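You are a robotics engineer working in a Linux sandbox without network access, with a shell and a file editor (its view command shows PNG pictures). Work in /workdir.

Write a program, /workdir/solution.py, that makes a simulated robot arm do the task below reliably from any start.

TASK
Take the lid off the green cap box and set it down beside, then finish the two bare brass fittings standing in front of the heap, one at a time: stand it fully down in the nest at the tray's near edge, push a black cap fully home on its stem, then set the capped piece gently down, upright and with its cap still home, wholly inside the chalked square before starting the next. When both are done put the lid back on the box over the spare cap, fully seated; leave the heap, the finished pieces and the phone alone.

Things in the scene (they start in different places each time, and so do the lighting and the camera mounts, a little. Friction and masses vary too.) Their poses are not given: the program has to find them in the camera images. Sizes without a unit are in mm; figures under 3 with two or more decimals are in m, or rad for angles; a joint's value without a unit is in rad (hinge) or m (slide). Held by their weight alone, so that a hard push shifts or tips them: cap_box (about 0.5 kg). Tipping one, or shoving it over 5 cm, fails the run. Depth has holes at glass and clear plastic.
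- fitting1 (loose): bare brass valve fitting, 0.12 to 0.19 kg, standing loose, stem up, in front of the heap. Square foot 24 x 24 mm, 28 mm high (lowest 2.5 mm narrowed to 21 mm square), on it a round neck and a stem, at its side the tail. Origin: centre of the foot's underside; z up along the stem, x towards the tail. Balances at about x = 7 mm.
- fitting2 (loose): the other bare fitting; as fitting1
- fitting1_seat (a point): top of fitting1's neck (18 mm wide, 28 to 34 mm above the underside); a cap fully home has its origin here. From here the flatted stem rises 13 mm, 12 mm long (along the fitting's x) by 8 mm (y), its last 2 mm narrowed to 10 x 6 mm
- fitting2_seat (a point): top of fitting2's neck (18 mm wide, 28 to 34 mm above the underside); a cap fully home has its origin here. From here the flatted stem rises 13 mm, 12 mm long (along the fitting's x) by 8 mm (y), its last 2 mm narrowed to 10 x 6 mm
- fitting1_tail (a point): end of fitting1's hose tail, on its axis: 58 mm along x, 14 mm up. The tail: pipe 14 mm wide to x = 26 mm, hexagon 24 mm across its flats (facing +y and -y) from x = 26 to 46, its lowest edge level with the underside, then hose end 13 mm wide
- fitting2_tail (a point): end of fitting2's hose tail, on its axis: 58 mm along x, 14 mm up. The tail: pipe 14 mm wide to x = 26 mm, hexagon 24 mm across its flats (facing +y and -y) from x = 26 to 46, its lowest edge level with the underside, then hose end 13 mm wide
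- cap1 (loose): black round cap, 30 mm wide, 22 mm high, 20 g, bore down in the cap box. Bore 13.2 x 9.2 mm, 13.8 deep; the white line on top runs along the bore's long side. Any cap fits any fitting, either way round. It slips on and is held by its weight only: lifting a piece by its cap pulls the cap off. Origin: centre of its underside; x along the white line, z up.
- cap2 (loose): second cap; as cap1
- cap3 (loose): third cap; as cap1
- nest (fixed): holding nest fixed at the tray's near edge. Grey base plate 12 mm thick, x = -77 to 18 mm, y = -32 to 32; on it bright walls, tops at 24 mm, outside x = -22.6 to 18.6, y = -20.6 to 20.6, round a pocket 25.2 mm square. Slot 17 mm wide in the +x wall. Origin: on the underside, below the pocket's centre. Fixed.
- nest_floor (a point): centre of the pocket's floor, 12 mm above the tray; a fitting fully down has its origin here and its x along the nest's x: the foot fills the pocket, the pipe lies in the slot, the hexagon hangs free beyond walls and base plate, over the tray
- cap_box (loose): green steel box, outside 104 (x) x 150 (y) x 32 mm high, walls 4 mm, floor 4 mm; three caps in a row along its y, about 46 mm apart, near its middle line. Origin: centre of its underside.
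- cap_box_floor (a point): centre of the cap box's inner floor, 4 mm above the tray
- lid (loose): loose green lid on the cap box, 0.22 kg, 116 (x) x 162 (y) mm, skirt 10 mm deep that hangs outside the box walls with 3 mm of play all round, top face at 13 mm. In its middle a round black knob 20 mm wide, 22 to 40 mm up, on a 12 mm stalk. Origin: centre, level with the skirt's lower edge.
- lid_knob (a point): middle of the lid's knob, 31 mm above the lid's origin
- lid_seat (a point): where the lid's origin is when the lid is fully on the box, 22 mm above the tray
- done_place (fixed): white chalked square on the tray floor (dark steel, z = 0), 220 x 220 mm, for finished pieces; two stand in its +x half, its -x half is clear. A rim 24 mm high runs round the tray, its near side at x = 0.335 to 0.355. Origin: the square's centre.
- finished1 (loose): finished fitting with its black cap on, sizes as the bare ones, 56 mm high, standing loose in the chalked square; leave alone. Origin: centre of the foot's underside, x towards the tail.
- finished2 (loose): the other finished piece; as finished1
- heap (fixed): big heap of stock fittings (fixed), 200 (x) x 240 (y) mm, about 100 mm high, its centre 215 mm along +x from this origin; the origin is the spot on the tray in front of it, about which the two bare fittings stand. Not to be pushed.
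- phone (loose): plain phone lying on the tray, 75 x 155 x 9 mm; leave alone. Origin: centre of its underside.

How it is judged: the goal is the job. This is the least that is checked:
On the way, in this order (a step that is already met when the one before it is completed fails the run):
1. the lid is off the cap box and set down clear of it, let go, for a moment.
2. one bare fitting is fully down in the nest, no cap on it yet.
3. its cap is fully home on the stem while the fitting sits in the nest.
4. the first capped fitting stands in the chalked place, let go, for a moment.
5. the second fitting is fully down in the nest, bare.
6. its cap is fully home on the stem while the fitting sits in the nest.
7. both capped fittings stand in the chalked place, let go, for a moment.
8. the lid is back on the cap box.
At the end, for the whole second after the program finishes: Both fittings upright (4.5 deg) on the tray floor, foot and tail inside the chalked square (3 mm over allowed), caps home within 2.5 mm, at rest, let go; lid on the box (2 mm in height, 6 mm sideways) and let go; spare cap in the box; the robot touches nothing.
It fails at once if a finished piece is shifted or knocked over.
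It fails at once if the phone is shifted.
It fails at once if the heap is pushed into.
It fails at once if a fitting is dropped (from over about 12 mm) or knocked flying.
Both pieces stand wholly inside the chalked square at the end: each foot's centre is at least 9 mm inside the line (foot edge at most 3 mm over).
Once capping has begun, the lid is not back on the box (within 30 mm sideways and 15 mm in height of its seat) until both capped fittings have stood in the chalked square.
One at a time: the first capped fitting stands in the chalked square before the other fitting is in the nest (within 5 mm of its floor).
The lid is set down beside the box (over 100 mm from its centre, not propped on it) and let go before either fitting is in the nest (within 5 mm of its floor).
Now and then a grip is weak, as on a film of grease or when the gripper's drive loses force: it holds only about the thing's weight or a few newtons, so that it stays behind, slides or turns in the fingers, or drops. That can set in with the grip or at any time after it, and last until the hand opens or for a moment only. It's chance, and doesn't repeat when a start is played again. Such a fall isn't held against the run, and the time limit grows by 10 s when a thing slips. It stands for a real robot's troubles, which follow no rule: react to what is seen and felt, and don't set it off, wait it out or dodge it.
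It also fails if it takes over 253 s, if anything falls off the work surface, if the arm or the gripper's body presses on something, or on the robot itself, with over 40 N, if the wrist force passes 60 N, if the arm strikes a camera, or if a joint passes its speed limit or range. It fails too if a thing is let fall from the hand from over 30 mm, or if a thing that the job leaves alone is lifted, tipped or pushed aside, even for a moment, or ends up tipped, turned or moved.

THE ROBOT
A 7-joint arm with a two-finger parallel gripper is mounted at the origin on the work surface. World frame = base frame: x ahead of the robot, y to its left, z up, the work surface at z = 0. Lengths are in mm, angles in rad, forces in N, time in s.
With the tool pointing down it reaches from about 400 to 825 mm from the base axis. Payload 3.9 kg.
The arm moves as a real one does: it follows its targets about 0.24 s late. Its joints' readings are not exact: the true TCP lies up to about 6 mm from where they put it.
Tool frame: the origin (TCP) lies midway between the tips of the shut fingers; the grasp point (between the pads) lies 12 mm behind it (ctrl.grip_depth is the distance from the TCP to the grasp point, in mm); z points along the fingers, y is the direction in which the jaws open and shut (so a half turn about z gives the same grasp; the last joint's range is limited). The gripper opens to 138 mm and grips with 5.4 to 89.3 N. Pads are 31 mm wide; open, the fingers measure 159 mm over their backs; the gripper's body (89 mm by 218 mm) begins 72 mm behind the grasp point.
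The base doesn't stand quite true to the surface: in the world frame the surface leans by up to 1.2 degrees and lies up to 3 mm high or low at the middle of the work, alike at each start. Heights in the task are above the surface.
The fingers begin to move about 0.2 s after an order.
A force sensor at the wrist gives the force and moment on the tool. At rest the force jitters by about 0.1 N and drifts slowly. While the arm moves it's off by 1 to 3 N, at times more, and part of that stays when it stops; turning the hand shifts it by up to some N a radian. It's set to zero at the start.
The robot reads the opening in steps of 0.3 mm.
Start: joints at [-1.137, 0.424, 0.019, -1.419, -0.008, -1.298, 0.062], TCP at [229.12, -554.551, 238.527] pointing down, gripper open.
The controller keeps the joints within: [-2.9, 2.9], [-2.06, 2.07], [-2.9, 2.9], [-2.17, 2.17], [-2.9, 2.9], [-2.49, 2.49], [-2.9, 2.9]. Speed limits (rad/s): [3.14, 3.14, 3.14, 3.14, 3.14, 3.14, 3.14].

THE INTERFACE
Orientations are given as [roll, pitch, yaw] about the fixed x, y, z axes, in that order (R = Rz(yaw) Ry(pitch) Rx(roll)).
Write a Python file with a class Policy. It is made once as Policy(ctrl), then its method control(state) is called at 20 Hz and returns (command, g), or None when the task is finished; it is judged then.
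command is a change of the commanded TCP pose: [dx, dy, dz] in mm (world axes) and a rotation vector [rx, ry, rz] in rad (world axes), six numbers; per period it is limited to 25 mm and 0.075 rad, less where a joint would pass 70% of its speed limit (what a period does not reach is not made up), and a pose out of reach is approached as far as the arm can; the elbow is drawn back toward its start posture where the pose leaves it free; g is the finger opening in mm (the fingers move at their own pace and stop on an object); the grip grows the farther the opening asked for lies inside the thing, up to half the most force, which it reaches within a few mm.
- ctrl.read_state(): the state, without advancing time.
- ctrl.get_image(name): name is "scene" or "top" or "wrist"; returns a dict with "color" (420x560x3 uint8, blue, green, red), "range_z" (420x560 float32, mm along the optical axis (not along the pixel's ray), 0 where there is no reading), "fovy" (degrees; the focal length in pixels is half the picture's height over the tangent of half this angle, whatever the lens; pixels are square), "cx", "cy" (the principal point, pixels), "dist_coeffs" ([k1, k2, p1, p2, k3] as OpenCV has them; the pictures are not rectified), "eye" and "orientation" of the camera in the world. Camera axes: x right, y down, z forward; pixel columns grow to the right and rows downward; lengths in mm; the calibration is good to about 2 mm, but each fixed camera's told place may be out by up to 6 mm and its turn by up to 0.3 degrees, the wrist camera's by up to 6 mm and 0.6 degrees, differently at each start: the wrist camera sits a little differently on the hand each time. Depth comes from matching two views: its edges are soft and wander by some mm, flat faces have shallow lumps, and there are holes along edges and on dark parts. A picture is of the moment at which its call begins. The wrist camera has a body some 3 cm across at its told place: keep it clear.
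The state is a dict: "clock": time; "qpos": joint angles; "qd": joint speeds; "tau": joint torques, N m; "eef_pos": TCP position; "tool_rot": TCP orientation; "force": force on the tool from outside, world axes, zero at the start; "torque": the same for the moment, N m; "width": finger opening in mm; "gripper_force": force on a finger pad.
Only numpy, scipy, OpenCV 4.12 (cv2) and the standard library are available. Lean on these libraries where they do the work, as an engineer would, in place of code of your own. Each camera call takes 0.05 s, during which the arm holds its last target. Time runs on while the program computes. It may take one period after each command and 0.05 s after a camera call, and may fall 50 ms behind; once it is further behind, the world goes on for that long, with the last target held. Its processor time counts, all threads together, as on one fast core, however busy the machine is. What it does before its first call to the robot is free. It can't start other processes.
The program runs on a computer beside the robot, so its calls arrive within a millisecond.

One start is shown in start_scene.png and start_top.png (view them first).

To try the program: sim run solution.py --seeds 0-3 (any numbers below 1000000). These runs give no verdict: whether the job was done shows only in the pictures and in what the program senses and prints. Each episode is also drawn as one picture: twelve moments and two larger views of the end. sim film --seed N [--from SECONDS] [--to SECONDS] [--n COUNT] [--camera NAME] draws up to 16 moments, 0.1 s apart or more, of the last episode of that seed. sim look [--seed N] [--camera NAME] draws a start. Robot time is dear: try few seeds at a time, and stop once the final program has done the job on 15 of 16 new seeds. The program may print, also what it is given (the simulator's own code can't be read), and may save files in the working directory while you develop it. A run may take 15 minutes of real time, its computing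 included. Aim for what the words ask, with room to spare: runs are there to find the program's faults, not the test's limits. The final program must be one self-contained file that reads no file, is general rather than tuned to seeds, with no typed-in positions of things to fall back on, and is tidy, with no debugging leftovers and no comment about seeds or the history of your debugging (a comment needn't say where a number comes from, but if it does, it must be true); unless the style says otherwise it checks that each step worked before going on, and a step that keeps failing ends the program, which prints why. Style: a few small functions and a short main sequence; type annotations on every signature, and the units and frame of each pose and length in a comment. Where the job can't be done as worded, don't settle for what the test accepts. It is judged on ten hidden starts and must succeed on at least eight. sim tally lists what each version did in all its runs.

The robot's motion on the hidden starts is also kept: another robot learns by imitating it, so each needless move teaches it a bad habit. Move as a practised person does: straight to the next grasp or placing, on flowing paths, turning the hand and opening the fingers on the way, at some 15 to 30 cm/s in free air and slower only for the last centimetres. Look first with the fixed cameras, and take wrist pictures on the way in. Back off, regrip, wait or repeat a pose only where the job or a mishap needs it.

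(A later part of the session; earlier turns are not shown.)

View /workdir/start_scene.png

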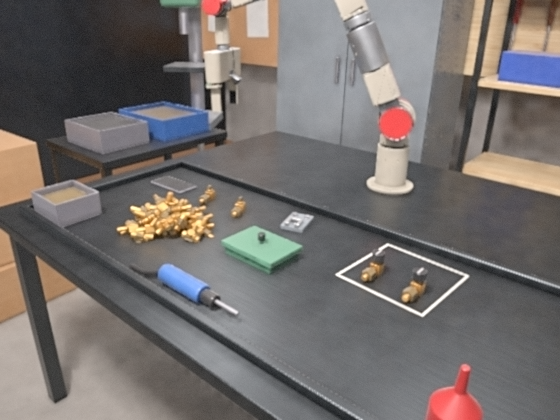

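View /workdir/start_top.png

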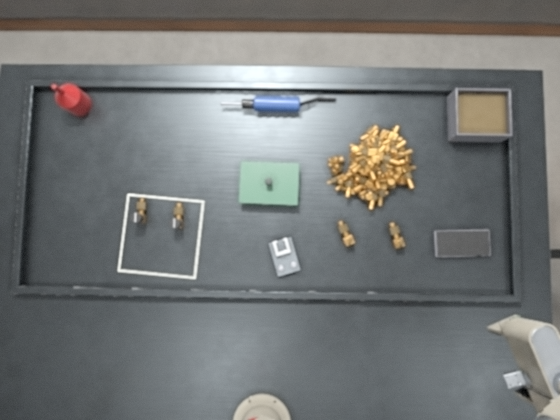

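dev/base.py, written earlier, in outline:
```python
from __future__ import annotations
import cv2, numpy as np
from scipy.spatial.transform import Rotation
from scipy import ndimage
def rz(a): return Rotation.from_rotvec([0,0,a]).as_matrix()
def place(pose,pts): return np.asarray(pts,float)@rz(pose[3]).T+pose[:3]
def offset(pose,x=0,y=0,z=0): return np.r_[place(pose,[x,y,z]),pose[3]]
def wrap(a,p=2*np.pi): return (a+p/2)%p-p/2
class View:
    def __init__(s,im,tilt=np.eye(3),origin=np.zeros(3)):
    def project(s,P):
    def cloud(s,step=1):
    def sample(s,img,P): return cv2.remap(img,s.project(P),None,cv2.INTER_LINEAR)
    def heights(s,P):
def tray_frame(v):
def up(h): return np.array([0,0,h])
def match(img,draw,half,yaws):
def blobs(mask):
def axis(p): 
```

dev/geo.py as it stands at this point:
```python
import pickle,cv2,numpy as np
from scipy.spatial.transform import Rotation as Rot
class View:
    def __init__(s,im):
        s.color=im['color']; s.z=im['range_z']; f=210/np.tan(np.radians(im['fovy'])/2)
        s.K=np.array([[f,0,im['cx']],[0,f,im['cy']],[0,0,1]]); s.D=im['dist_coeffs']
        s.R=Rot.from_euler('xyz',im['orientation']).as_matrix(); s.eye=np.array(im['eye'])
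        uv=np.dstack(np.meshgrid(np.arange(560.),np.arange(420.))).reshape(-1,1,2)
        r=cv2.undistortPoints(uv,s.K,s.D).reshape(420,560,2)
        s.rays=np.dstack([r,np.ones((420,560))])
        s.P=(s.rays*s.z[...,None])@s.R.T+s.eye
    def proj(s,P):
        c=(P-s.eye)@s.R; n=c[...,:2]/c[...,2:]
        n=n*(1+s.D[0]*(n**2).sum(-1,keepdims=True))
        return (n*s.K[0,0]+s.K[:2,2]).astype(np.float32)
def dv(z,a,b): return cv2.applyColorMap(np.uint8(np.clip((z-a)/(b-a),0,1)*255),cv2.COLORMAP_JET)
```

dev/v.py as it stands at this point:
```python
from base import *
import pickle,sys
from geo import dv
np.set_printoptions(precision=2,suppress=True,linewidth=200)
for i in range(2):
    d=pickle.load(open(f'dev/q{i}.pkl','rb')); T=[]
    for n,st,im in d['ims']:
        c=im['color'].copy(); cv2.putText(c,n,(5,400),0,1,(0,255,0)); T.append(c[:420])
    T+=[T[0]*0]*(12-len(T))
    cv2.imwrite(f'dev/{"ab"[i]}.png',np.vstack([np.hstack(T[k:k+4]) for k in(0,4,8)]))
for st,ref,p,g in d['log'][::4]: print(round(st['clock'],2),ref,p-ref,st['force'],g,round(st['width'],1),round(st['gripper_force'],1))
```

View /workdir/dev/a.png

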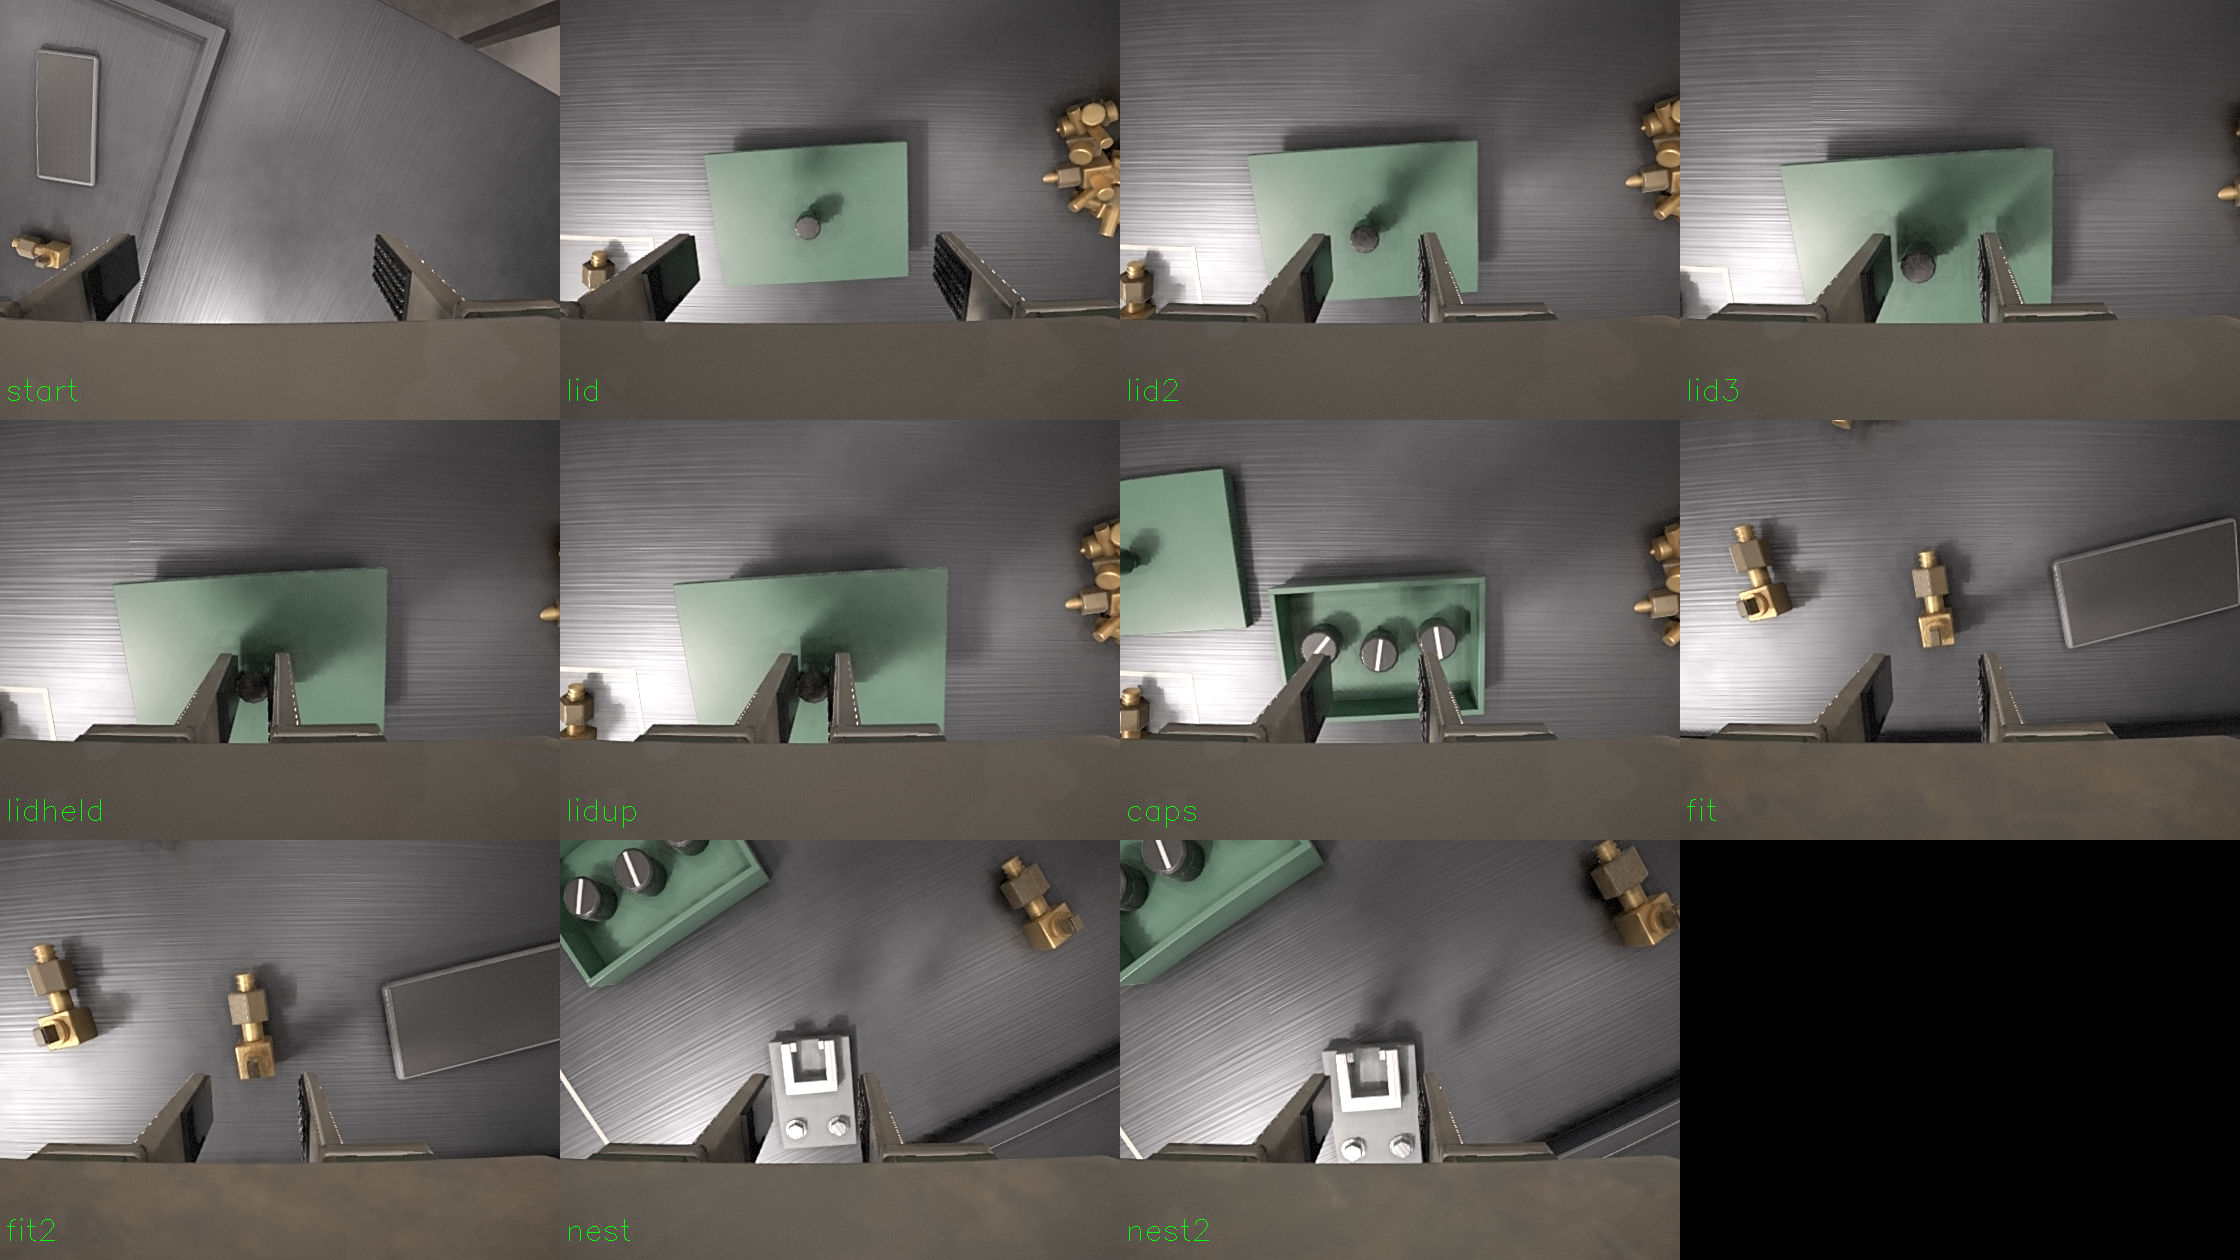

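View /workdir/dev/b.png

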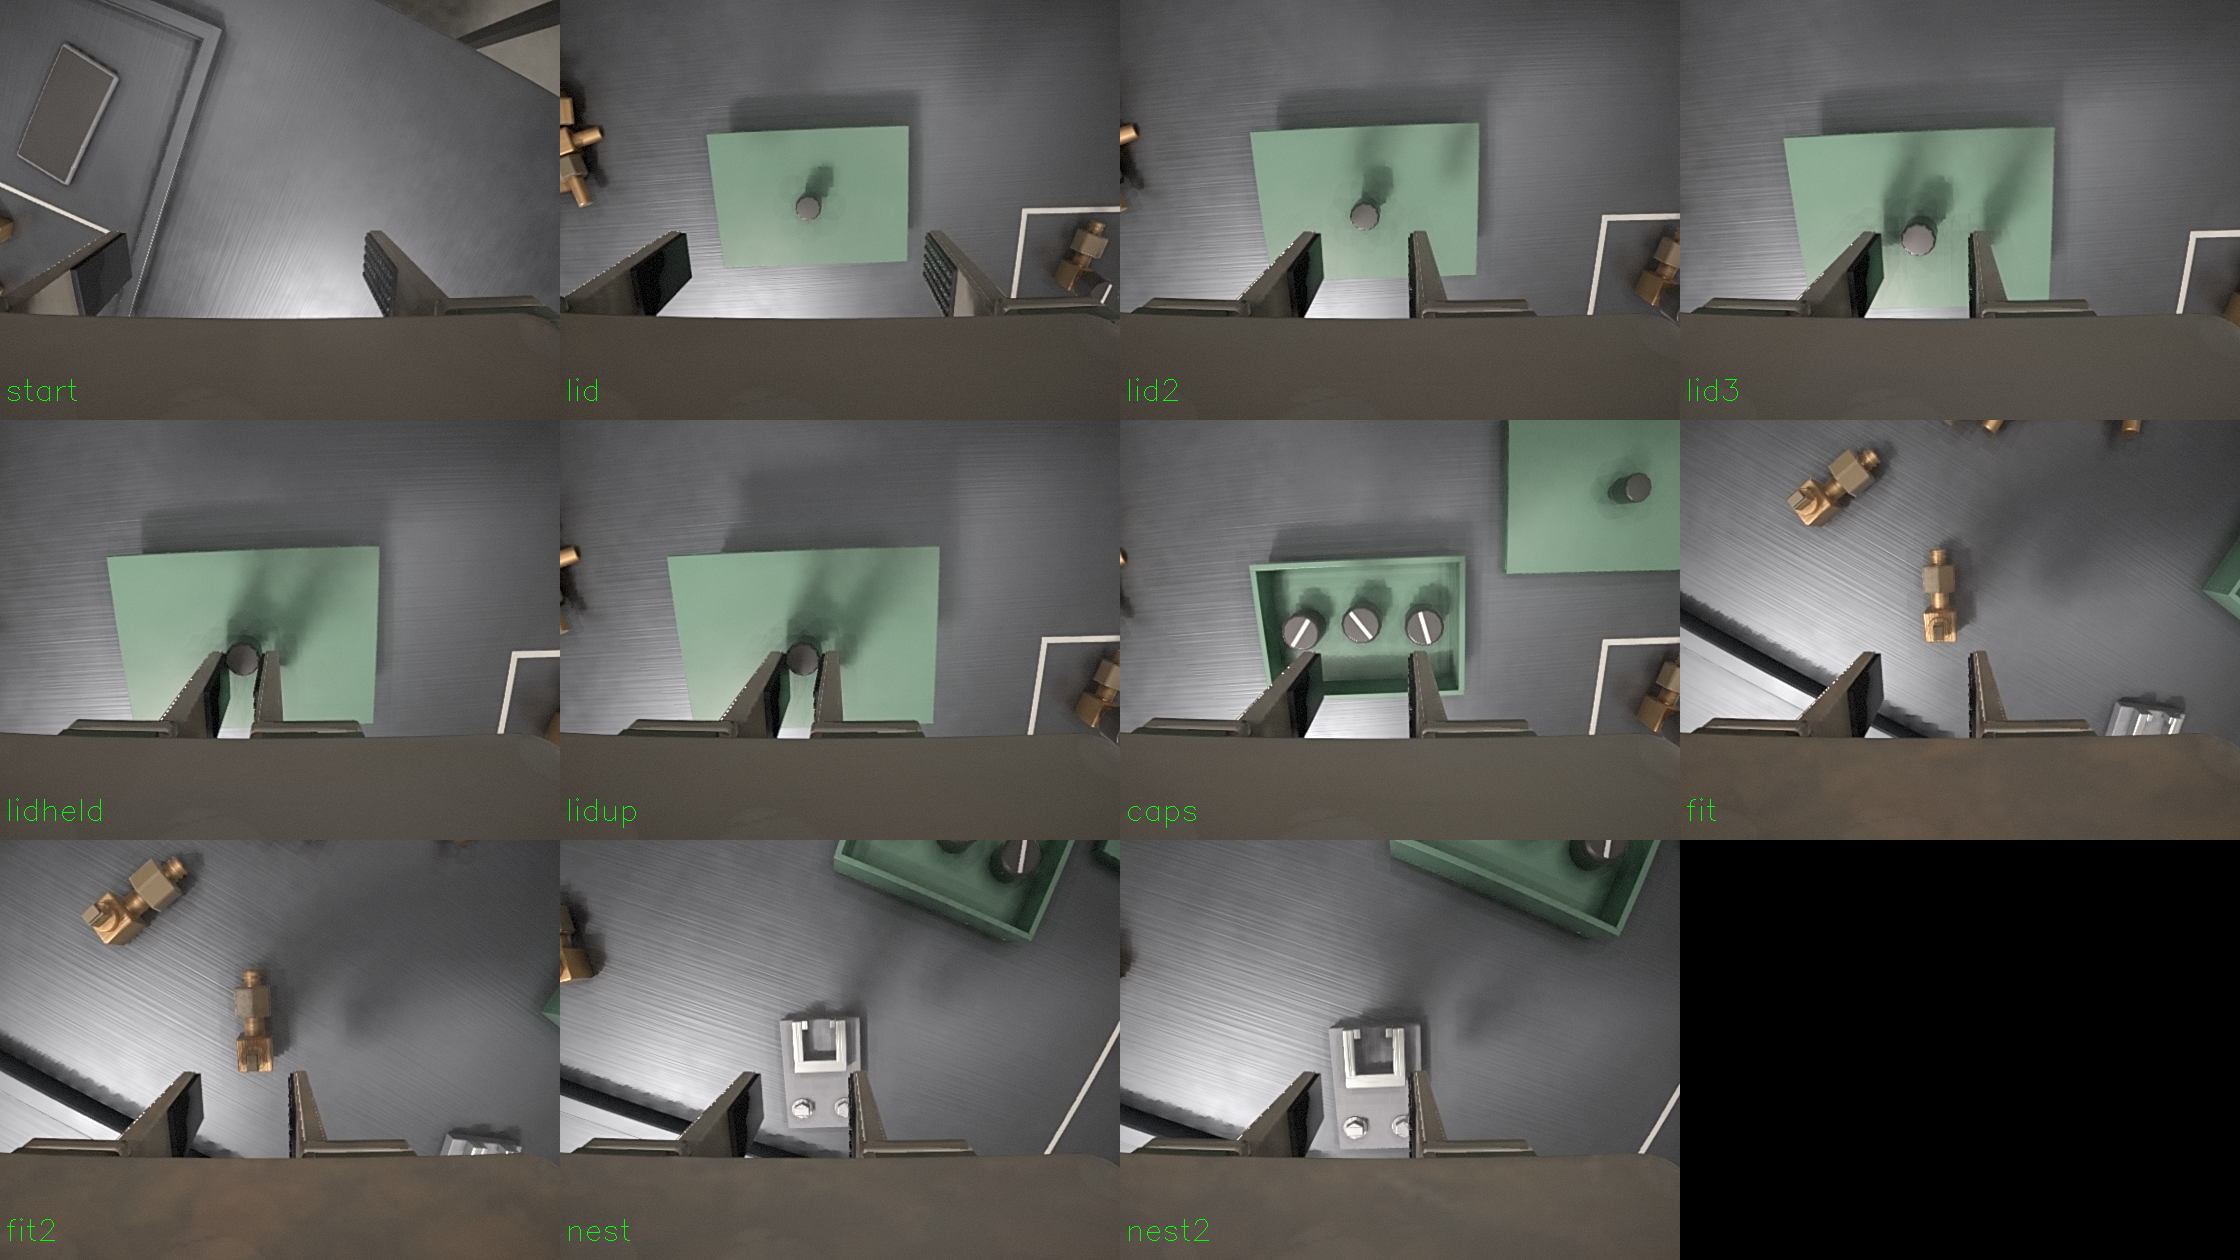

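```bash
cd /workdir; cat > dev/v.py <<'E'
from base import *
import pickle,sys
from geo import dv
np.set_printoptions(precision=2,suppress=True,linewidth=200)
rows=[]
for i in range(2):
    d=pickle.load(open(f'dev/q{i}.pkl','rb')); T=[];U=[]
    for n,st,im in d['ims']:
        if n not in('lidheld','caps','fit2','nest2'): continue
        v=View(im,*d['fr']); uu,vv=np.meshgrid(np.arange(560),np.arange(420))
        P=v.cloud(); H=np.full((420,560),-20.); H[v.depth>0]=P[:,2]
        r0={'lidheld':200,'caps':170,'fit2':125,'nest2':170}[n]
        f=lambda a,m:cv2.resize(a[r0:r0+120,190:310],None,fx=4,fy=4,interpolation=m)
        T.append(f(v.color,cv2.INTER_CUBIC)); U.append(f(dv(H,*((-10,50) if n!='lidheld' else (20,120))),0))
        m=abs(P[:,2])<12; A=np.c_[P[:,:2]-v.eye[:2],np.ones(len(P))]
        for t in(6,3,2,1.5): c=np.linalg.lstsq(A[m],P[m,2],rcond=None)[0]; m=abs(A@c-P[:,2])<t
        print(n,c*[1000,1000,1],np.std((A@c-P[:,2])[m]))
    rows+=[np.hstack(T),np.hstack(U)]
cv2.imwrite('dev/a.png',np.vstack(rows))
E
python3 dev/v.py
```

View /workdir/dev/a.png

View /workdir/pics/film_5_0.png

```text
lidheld [-3.29 12.97  3.32] 0.6338126863434212
caps [-3.56 13.19  3.46] 0.6460021788638978
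fit2 [ 0.05 11.26  3.96] 0.6352822874400648
nest2 [ 1.82 12.01  3.57] 0.6287674328671576
lidheld [-0.82  3.33 -2.85] 0.63589561572332
caps [-0.65  3.3  -2.85] 0.6458485289236725
fit2 [-3.84 -0.05 -4.41] 0.6377525209907912
nest2 [-1.66  0.57 -3.28] 0.6327452177569373
```

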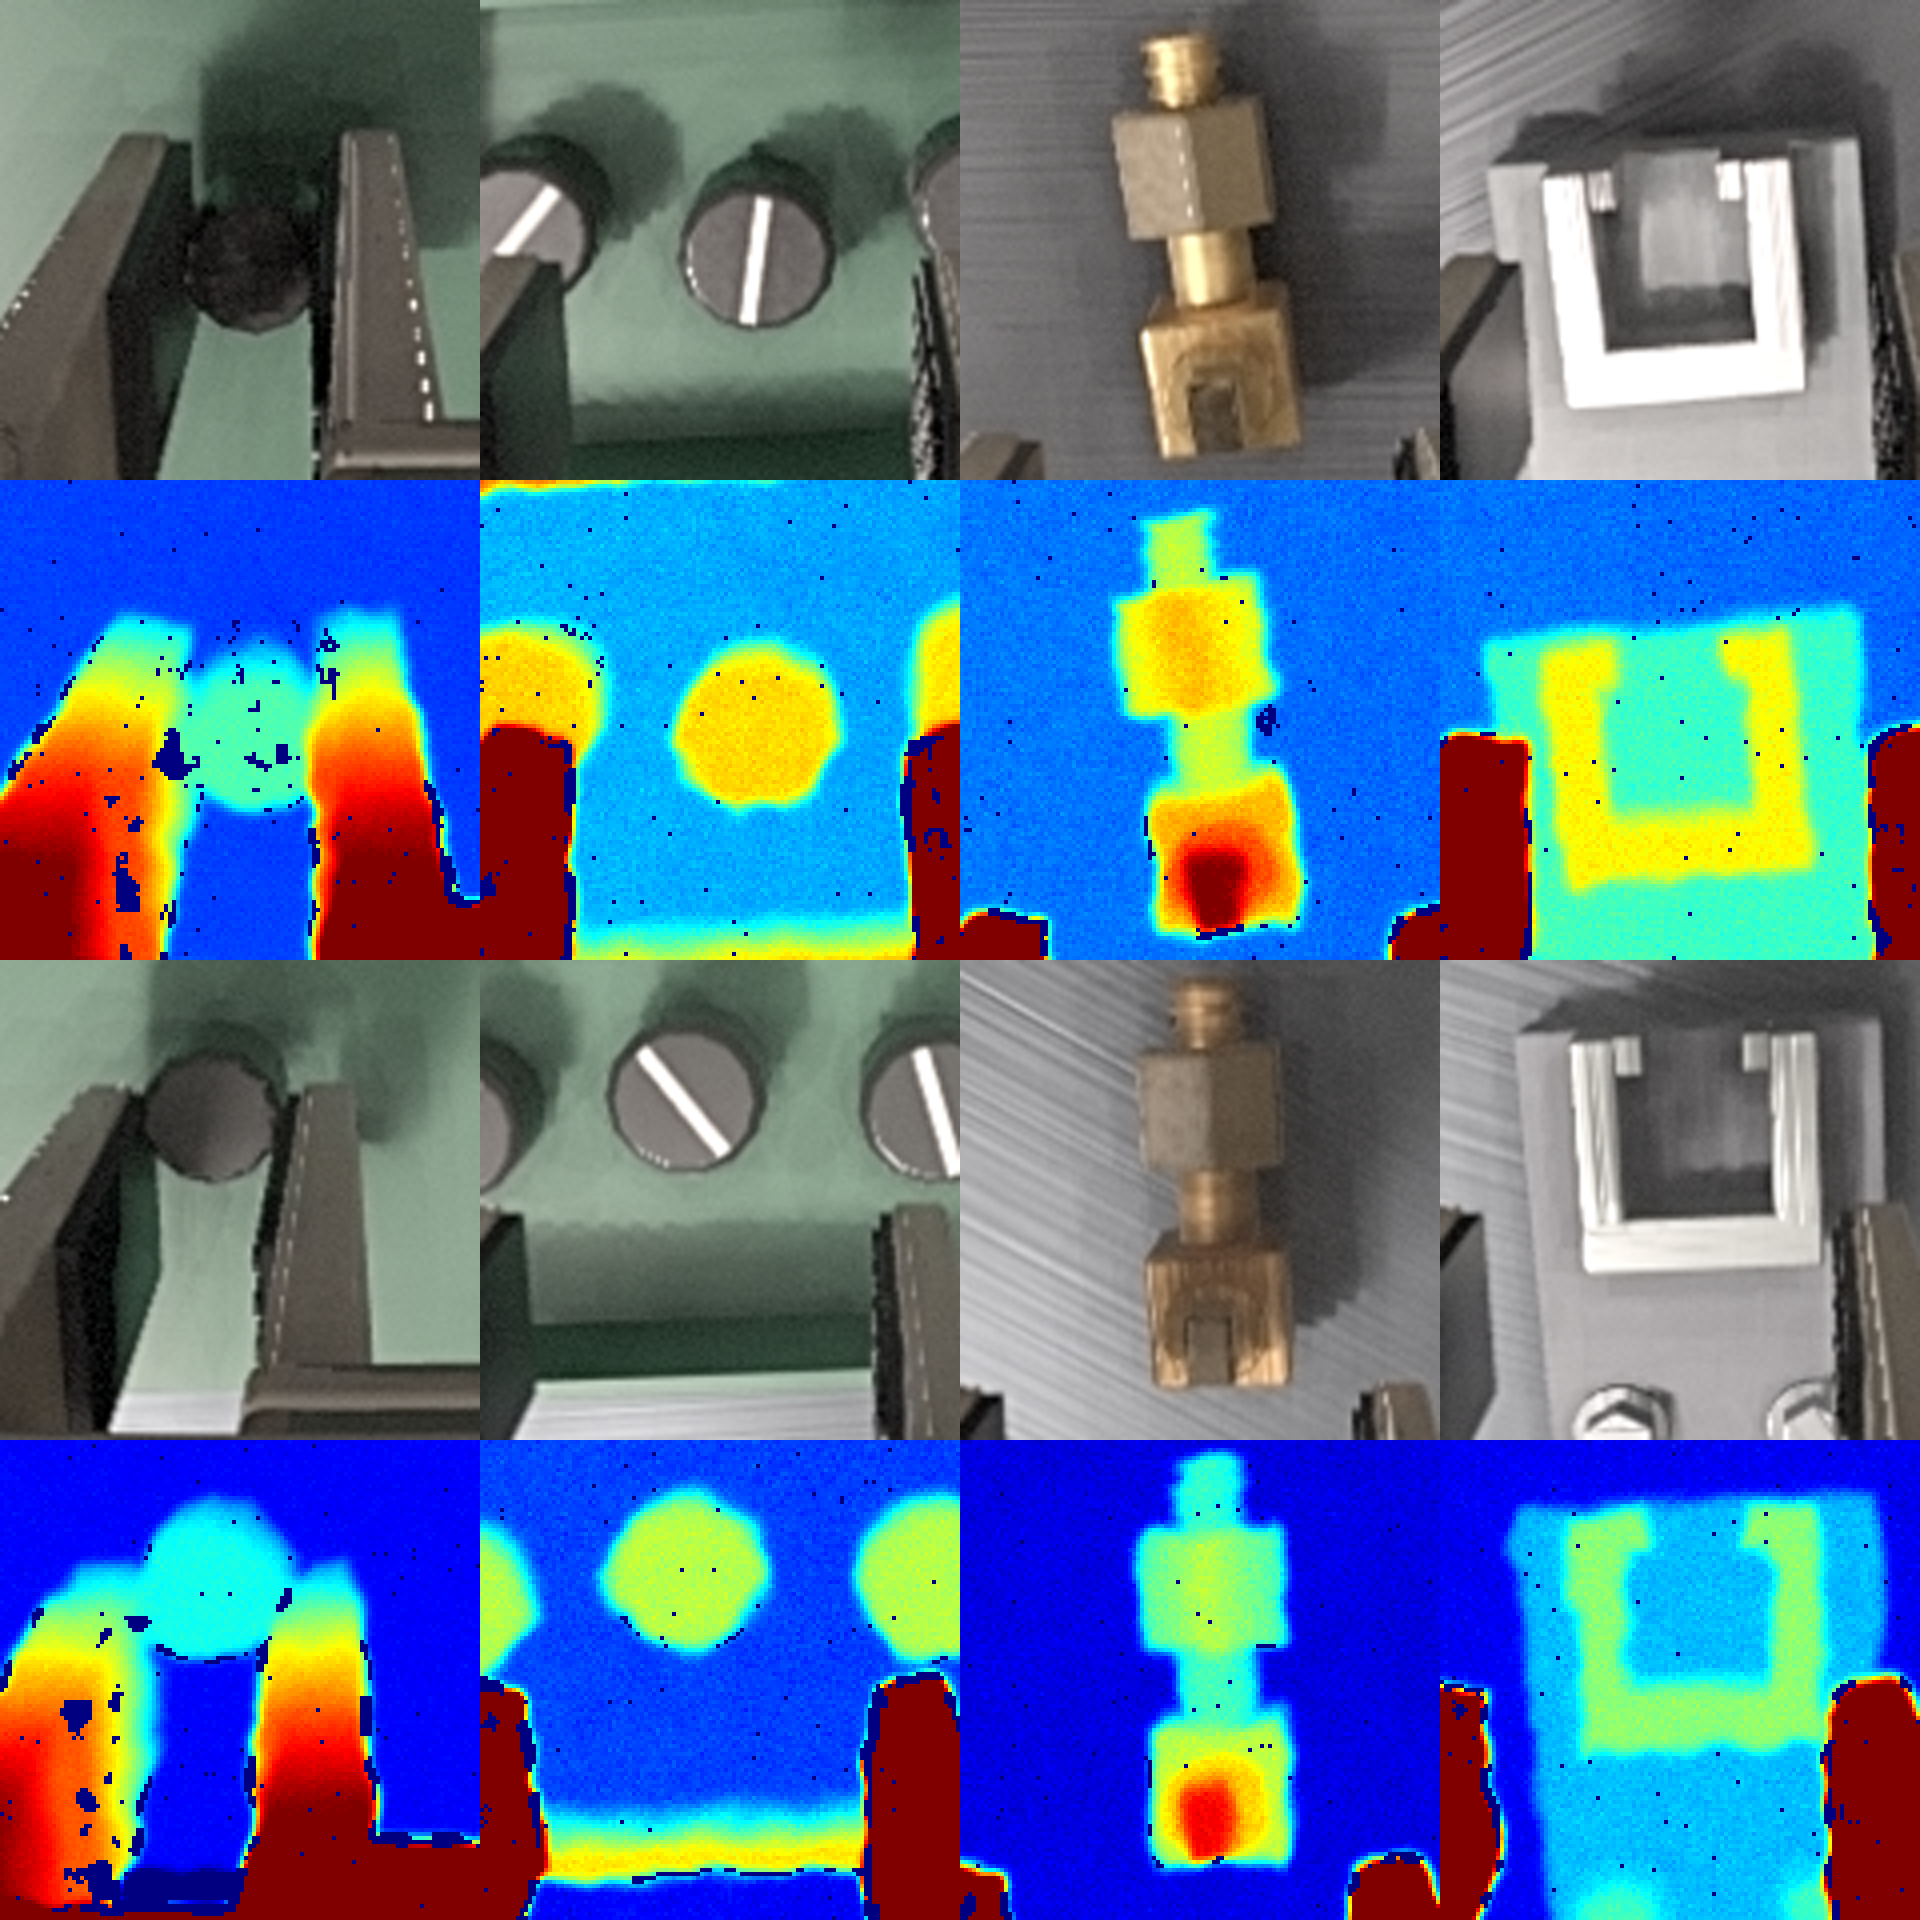

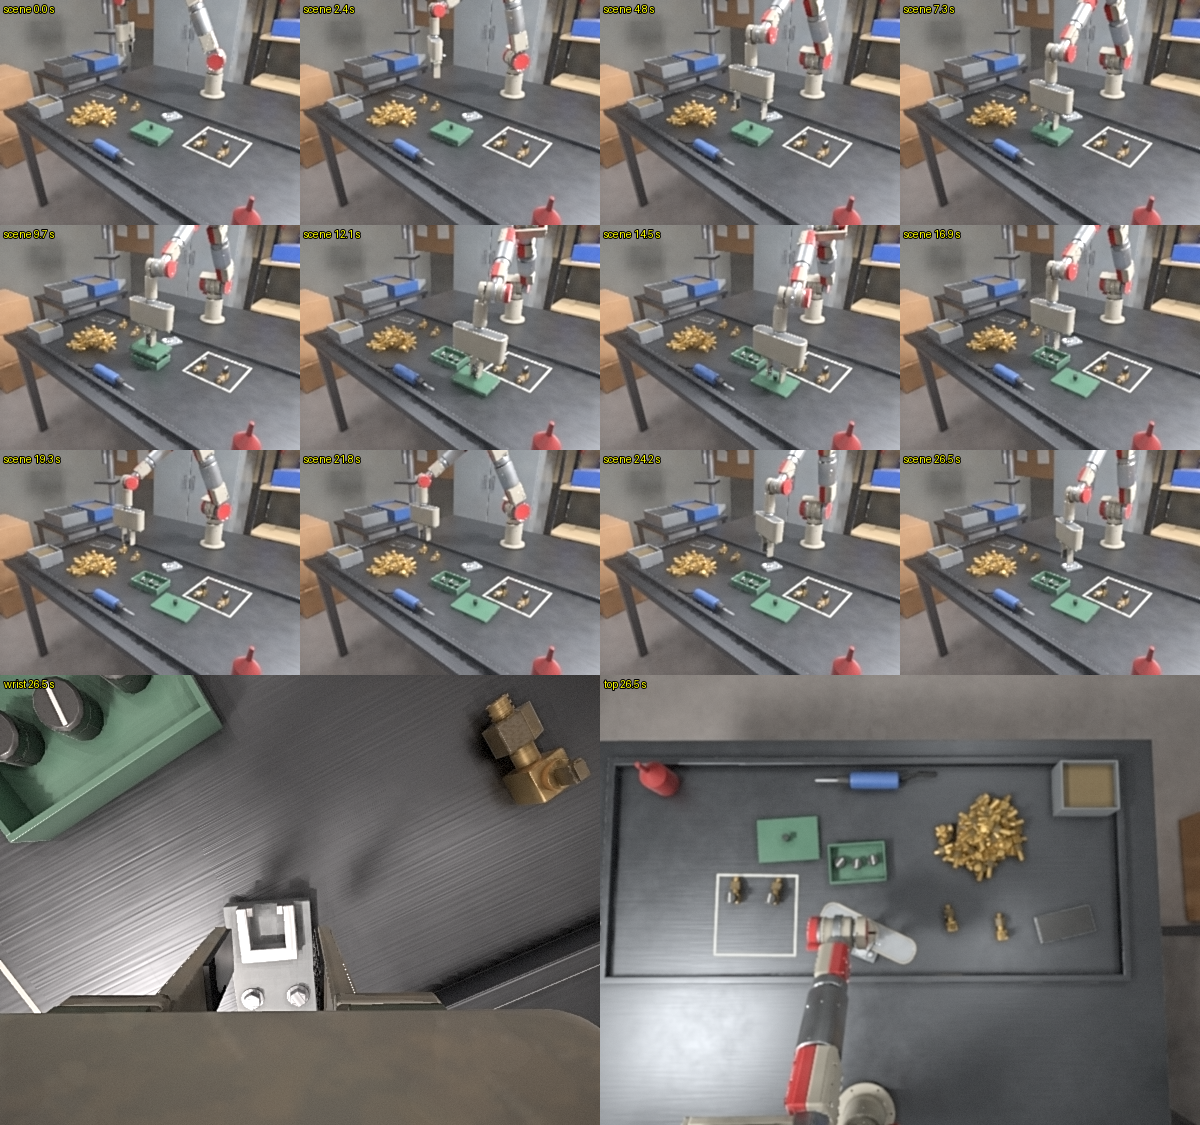

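```bash
cd /workdir; cat > dev/v.py <<'E'
from base import *
import pickle,sys
from geo import dv
np.set_printoptions(precision=2,suppress=True,linewidth=200)
rows=[]
for i in range(2):
    d=pickle.load(open(f'dev/q{i}.pkl','rb')); T=[]
    n,st,im=d['ims'][1]
    v=View(im,Rotation.from_euler('xyz',st['tool_rot']).as_matrix(),st['eef_pos'])
    P=v.cloud(); P=P[(P[:,2]<8)&(P[:,2]>-70)&(abs(P[:,0])<30)]
    for s in(-1,1):
        Q=P[(P[:,1]*s>55)]
        for z in range(-40,5,5):
            q=Q[(Q[:,2]>z)&(Q[:,2]<z+5)]
            if len(q)>10: print(i,s,z,len(q),'y mid',np.median(q[abs(q[:,0])<8,1]).round(1),'x',np.percentile(q[:,0],[3,90]),'ymax',np.percentile(q[:,1]*s,97).round(1))
    for c in (60,360):
        T.append(cv2.resize(v.color[220:330,c:c+110],None,fx=8,fy=8,interpolation=cv2.INTER_CUBIC))
    rows.append(np.hstack(T))
    for n,st,im in d['ims']:
        v=View(im,*d['fr']); P=v.cloud(2); 
        c=v.eye; m=(abs(P[:,2])<9)&(np.hypot(*(P[:,:2]-c[:2]).T)<150); print(n,c[2].round(),np.median(P[m,2]).round(2))
cv2.imwrite('dev/a.png',(255*(np.vstack(rows)/255)**.6).astype('u1'))
E
python3 dev/v.py 2>/dev/null
```

View /workdir/dev/a.png

```text
0 -1 -40 347 y mid -65.2 x [-18.1   10.94] ymax 80.0
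0 -1 -35 355 y mid -65.4 x [-16.7   10.91] ymax 79.8
0 -1 -30 324 y mid -65.3 x [-18.28  10.88] ymax 77.4
0 -1 -25 287 y mid -65.4 x [-16.23  10.69] ymax 80.4
0 -1 -20 256 y mid -65.6 x [-16.26  10.62] ymax 74.8
0 -1 -15 254 y mid -65.7 x [-16.92  10.59] ymax 82.8
0 -1 -10 105 y mid -66.1 x [-22.18  10.41] ymax 93.6
0 -1 -5 50 y mid -68.2 x [-22.02   7.77] ymax 108.2
0 -1 0 29 y mid -71.0 x [-24.07   8.05] ymax 93.7
0 1 -40 239 y mid 71.5 x [-12.99  11.87] ymax 85.5
0 1 -35 186 y mid 71.8 x [-20.68  11.49] ymax 89.7
0 1 -30 210 y mid 71.6 x [-17.34  11.33] ymax 80.3
0 1 -25 215 y mid 71.6 x [-15.99  11.56] ymax 82.9
0 1 -20 180 y mid 71.5 x [-14.11  11.67] ymax 81.8
0 1 -15 156 y mid 71.3 x [-17.98  11.75] ymax 83.7
0 1 -10 84 y mid 71.5 x [-16.92  11.66] ymax 83.3
0 1 -5 39 y mid 72.4 x [-27.19  10.17] ymax 85.8
0 1 0 21 y mid 74.3 x [-21.44   8.92] ymax 96.8
start 406.0 4.36
lid 298.0 3.39
lid2 266.0 3.22
lid3 229.0 3.07
lidheld 228.0 3.12
lidup 267.0 3.26
caps 258.0 3.46
fit 266.0 4.18
fit2 242.0 4.07
nest 267.0 3.57
nest2 232.0 3.45
1 -1 -40 317 y mid -71.9 x [-16.61  11.41] ymax 87.8
1 -1 -35 364 y mid -71.6 x [-15.8   11.43] ymax 84.3
1 -1 -30 315 y mid -71.7 x [-18.89  11.81] ymax 85.8
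1 -1 -25 301 y mid -71.7 x [-18.72  11.56] ymax 83.3
1 -1 -20 264 y mid -71.4 x [-16.49  10.78] ymax 88.9
1 -1 -15 231 y mid -71.9 x [-19.41  10.95] ymax 86.0
1 -1 -10 199 y mid -72.2 x [-15.05  10.79] ymax 85.9
1 -1 -5 62 y mid -72.9 x [-22.39   9.66] ymax 94.4
1 -1 0 41 y mid -76.3 x [-20.54   8.04] ymax 129.9
1 1 -40 269 y mid 66.5 x [-12.6  11.9] ymax 75.4
1 1 -35 249 y mid 66.1 x [-15.82  11.84] ymax 80.8
1 1 -30 251 y mid 66.2 x [-14.81  12.24] ymax 78.8
1 1 -25 189 y mid 66.3 x [-17.21  12.55] ymax 78.8
1 1 -20 190 y mid 66.3 x [-16.23  11.97] ymax 87.7
1 1 -15 196 y mid 66.1 x [-16.98  11.99] ymax 80.3
1 1 -10 120 y mid 66.1 x [-15.61  11.88] ymax 83.1
1 1 -5 49 y mid 66.8 x [-17.84  10.45] ymax 88.5
1 1 0 34 y mid 67.5 x [-24.89   9.36] ymax 76.1
start 403.0 -1.83
lid 298.0 -3.02
lid2 266.0 -2.97
lid3 229.0 -2.89
lidheld 227.0 -2.9
lidup 267.0 -2.99
caps 258.0 -2.5
fit 266.0 -4.45
fit2 241.0 -4.37
nest 266.0 -3.16
nest2 232.0 -3.11
```

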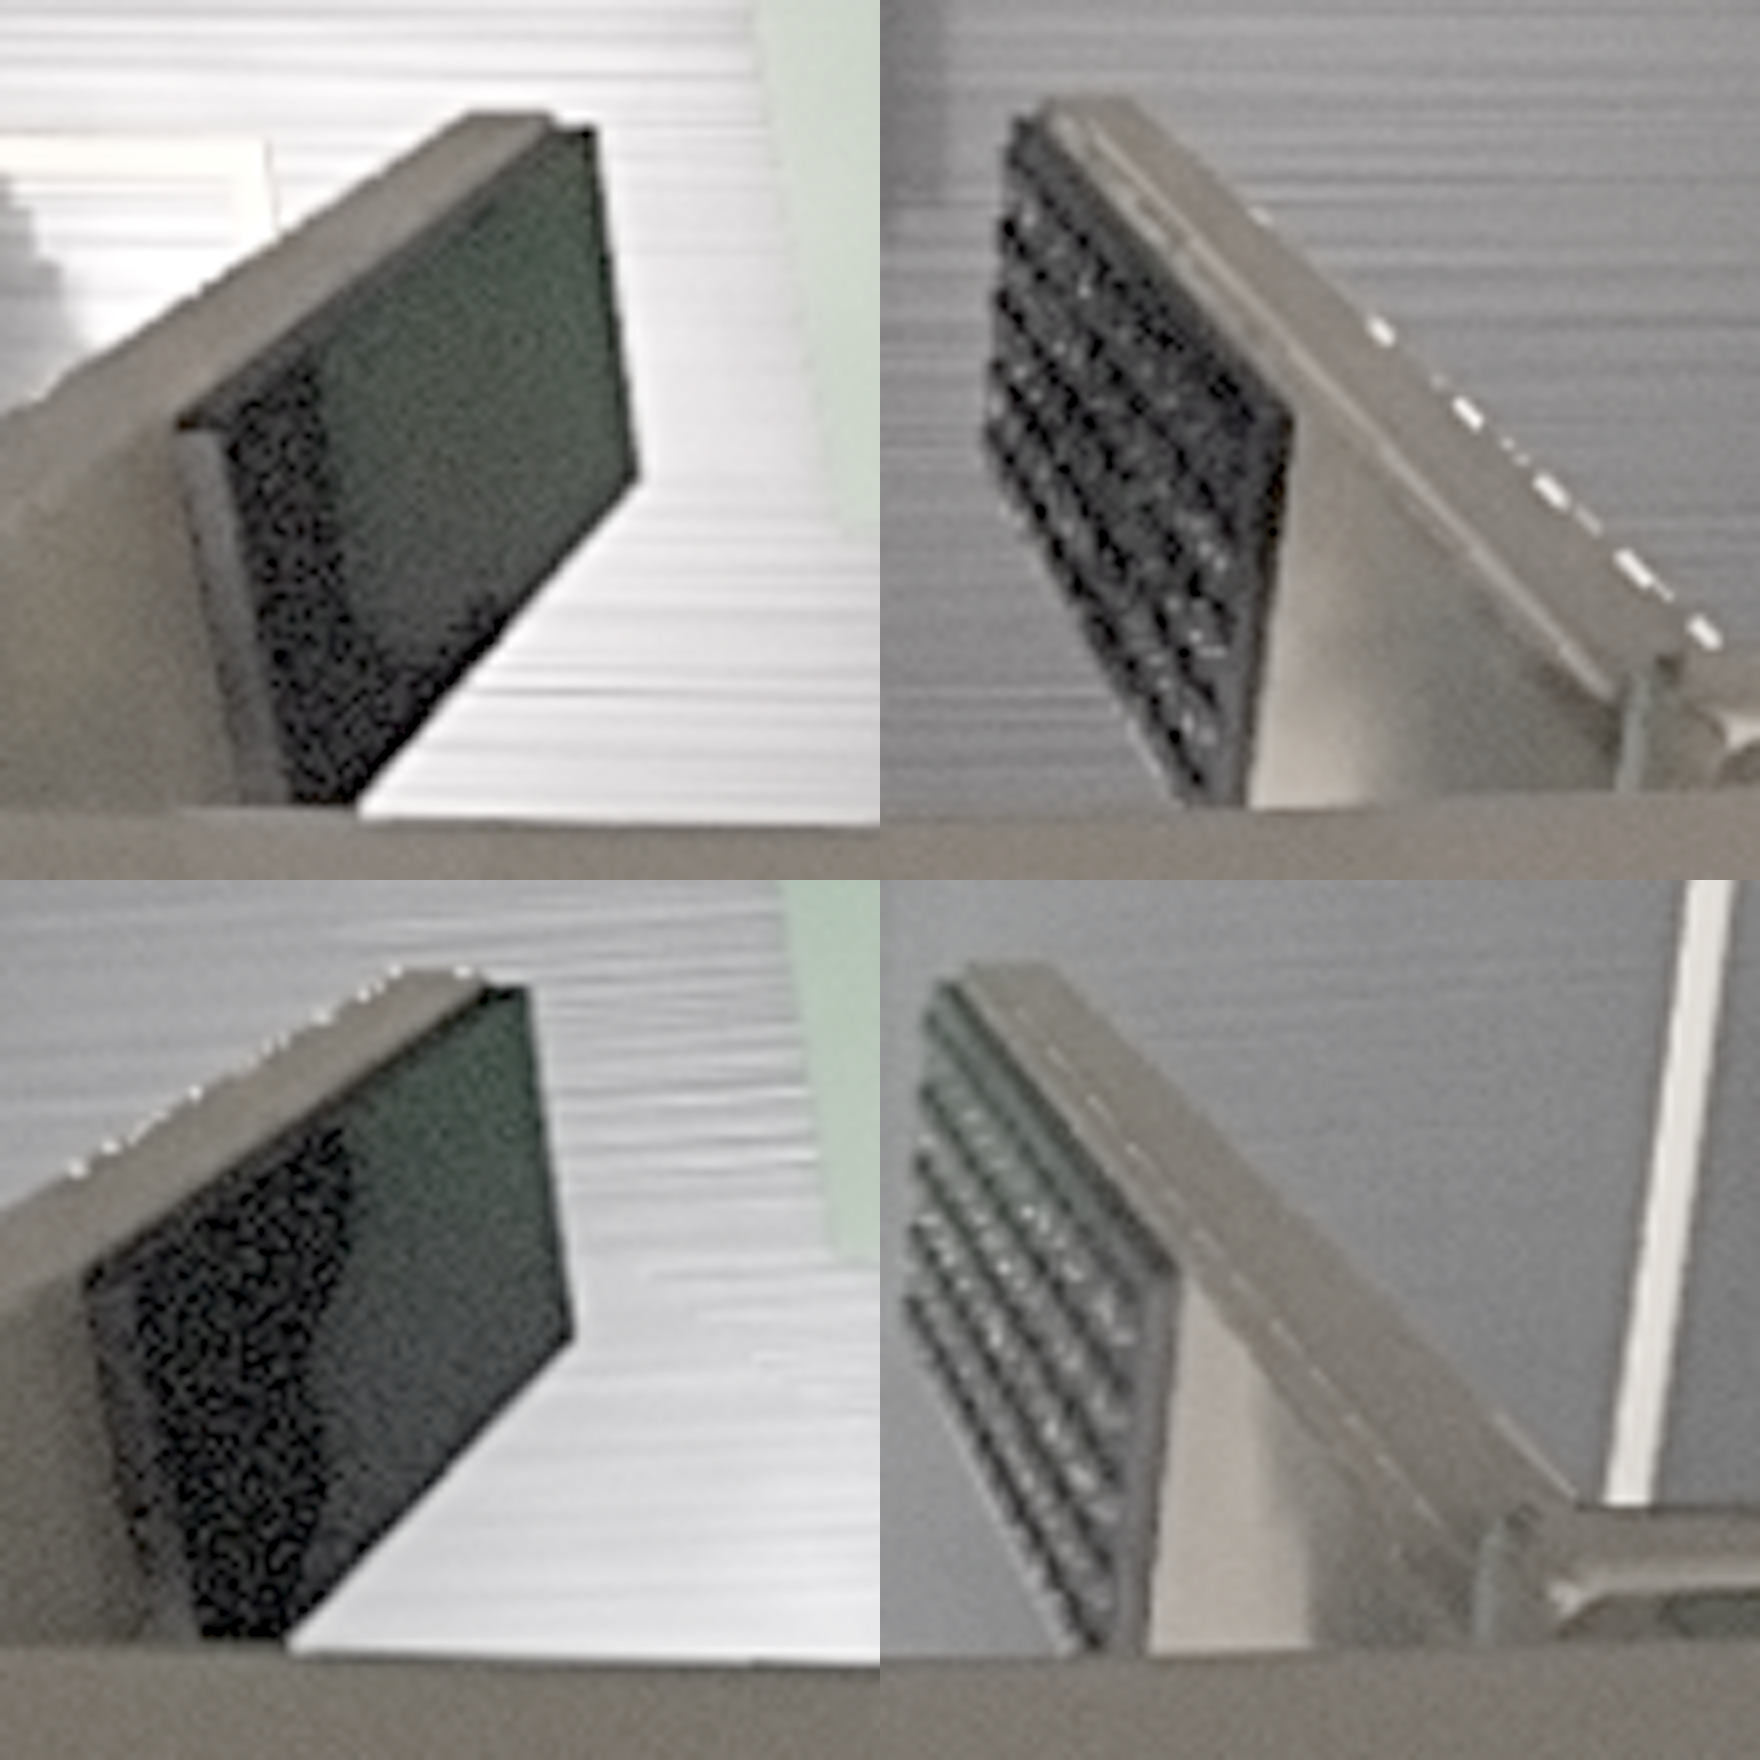

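```bash
cd /workdir; cat > dev/v.py <<'E'
from base import *
import pickle,sys
np.set_printoptions(precision=2,suppress=True,linewidth=200)
L=[dict(padtipF=(596,127,0),padtipR=(640,482,0),rear=(360,810,0),topF=(228,432,0),topFbase=(178,425,3),topRbase=(240,800,3),ftipI=(550,113,3),ftipO=(470,112,'x'),out=(0,410,'x'),
 RpadF=(1008,135,0),RpadR=(980,440,0),Rrear=(1180,800,0),RtopF=(1295,410,3),RtopR=(1248,805,3),RftipI=(1045,97,3),RftipO=(1130,97,'x'),Rout=(1720,650,'x')),
 dict(padtipF=(527,986,0),padtipR=(576,1338,0),rear=(290,1640,0),topF=(135,1290,0),topFbase=(83,1282,3),ftipI=(482,970,3),ftipO=(397,970,'x'),out=(0,1215,'x'),
 RpadF=(928,995,0),RpadR=(903,1305,0),Rrear=(1070,1645,0),RtopF=(1182,1272,3),RtopR=(1146,1645,3),RftipI=(968,963,3),RftipO=(1055,963,'x'),Rout=(1578,1500,'x'))]
for i in range(2):
    d=pickle.load(open(f'dev/q{i}.pkl','rb')); T=[]
    n,st,im=d['ims'][1]
    v=View(im,Rotation.from_euler('xyz',st['tool_rot']).as_matrix(),st['eef_pos'])
    y0=[3.1,-2.8][i]
    for k,(X,Y,m) in L[i].items():
        s=1 if X>880 else -1
        uv=np.array([(X%880+.5)/8-.5+(360 if s>0 else 60),(Y%880+.5)/8-.5+220])
        n=cv2.undistortPoints(((uv-v.c)/v.f)[None,None],np.eye(3),v.D)[0,0]; r=v.R@np.r_[n,1]
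        t=((xf-v.eye[0])/r[0]) if m=='x' else (y0+s*(68.7+m)-v.eye[1])/r[1]
        p=v.eye+t*r-[0,y0,0]
        if 'ftipI' in k: xf=p[0]
        print(i,k,p)
E
python3 dev/v.py
```

```text
0 padtipF [  9.89 -68.7   -5.45]
0 padtipR [-17.8  -68.7   -5.71]
0 rear [-18.45 -68.7  -46.48]
0 topF [  9.08 -68.7  -52.3 ]
0 topFbase [  9.3  -71.7  -52.04]
0 topRbase [-13.68 -71.7  -52.85]
0 ftipI [ 11.1  -71.7   -5.95]
0 ftipO [ 11.1  -77.63  -5.86]
0 out [ 11.1  -80.23 -54.34]
0 RpadF [ 8.87 68.7  -3.65]
0 RpadR [-15.39  68.7   -2.76]
0 Rrear [-15.79  68.7  -47.99]
0 RtopF [  9.96  71.7  -50.26]
0 RtopR [-14.56  71.7  -50.42]
0 RftipI [11.1  71.7  -1.88]
0 RftipO [11.1  77.86 -1.94]
0 Rout [ 11.1   80.87 -77.32]
1 padtipF [ 10.74 -68.7   -3.49]
1 padtipR [-17.17 -68.7   -3.27]
1 rear [-17.24 -68.7  -43.36]
1 topF [  9.77 -68.7  -51.27]
1 topFbase [ 10.17 -71.7  -51.24]
1 ftipI [ 12.06 -71.7   -3.87]
1 ftipO [ 12.06 -77.99  -4.  ]
1 out [ 12.06 -79.22 -46.87]
1 RpadF [10.46 68.7  -3.82]
1 RpadR [-14.01  68.7   -3.  ]
1 Rrear [-14.78  68.7  -45.8 ]
1 RtopF [ 10.53  71.7  -49.08]
1 RtopR [-12.28  71.7  -49.72]
1 RftipI [12.47 71.7  -2.74]
1 RftipO [12.47 77.95 -2.8 ]
1 Rout [ 12.47  80.21 -76.79]
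```

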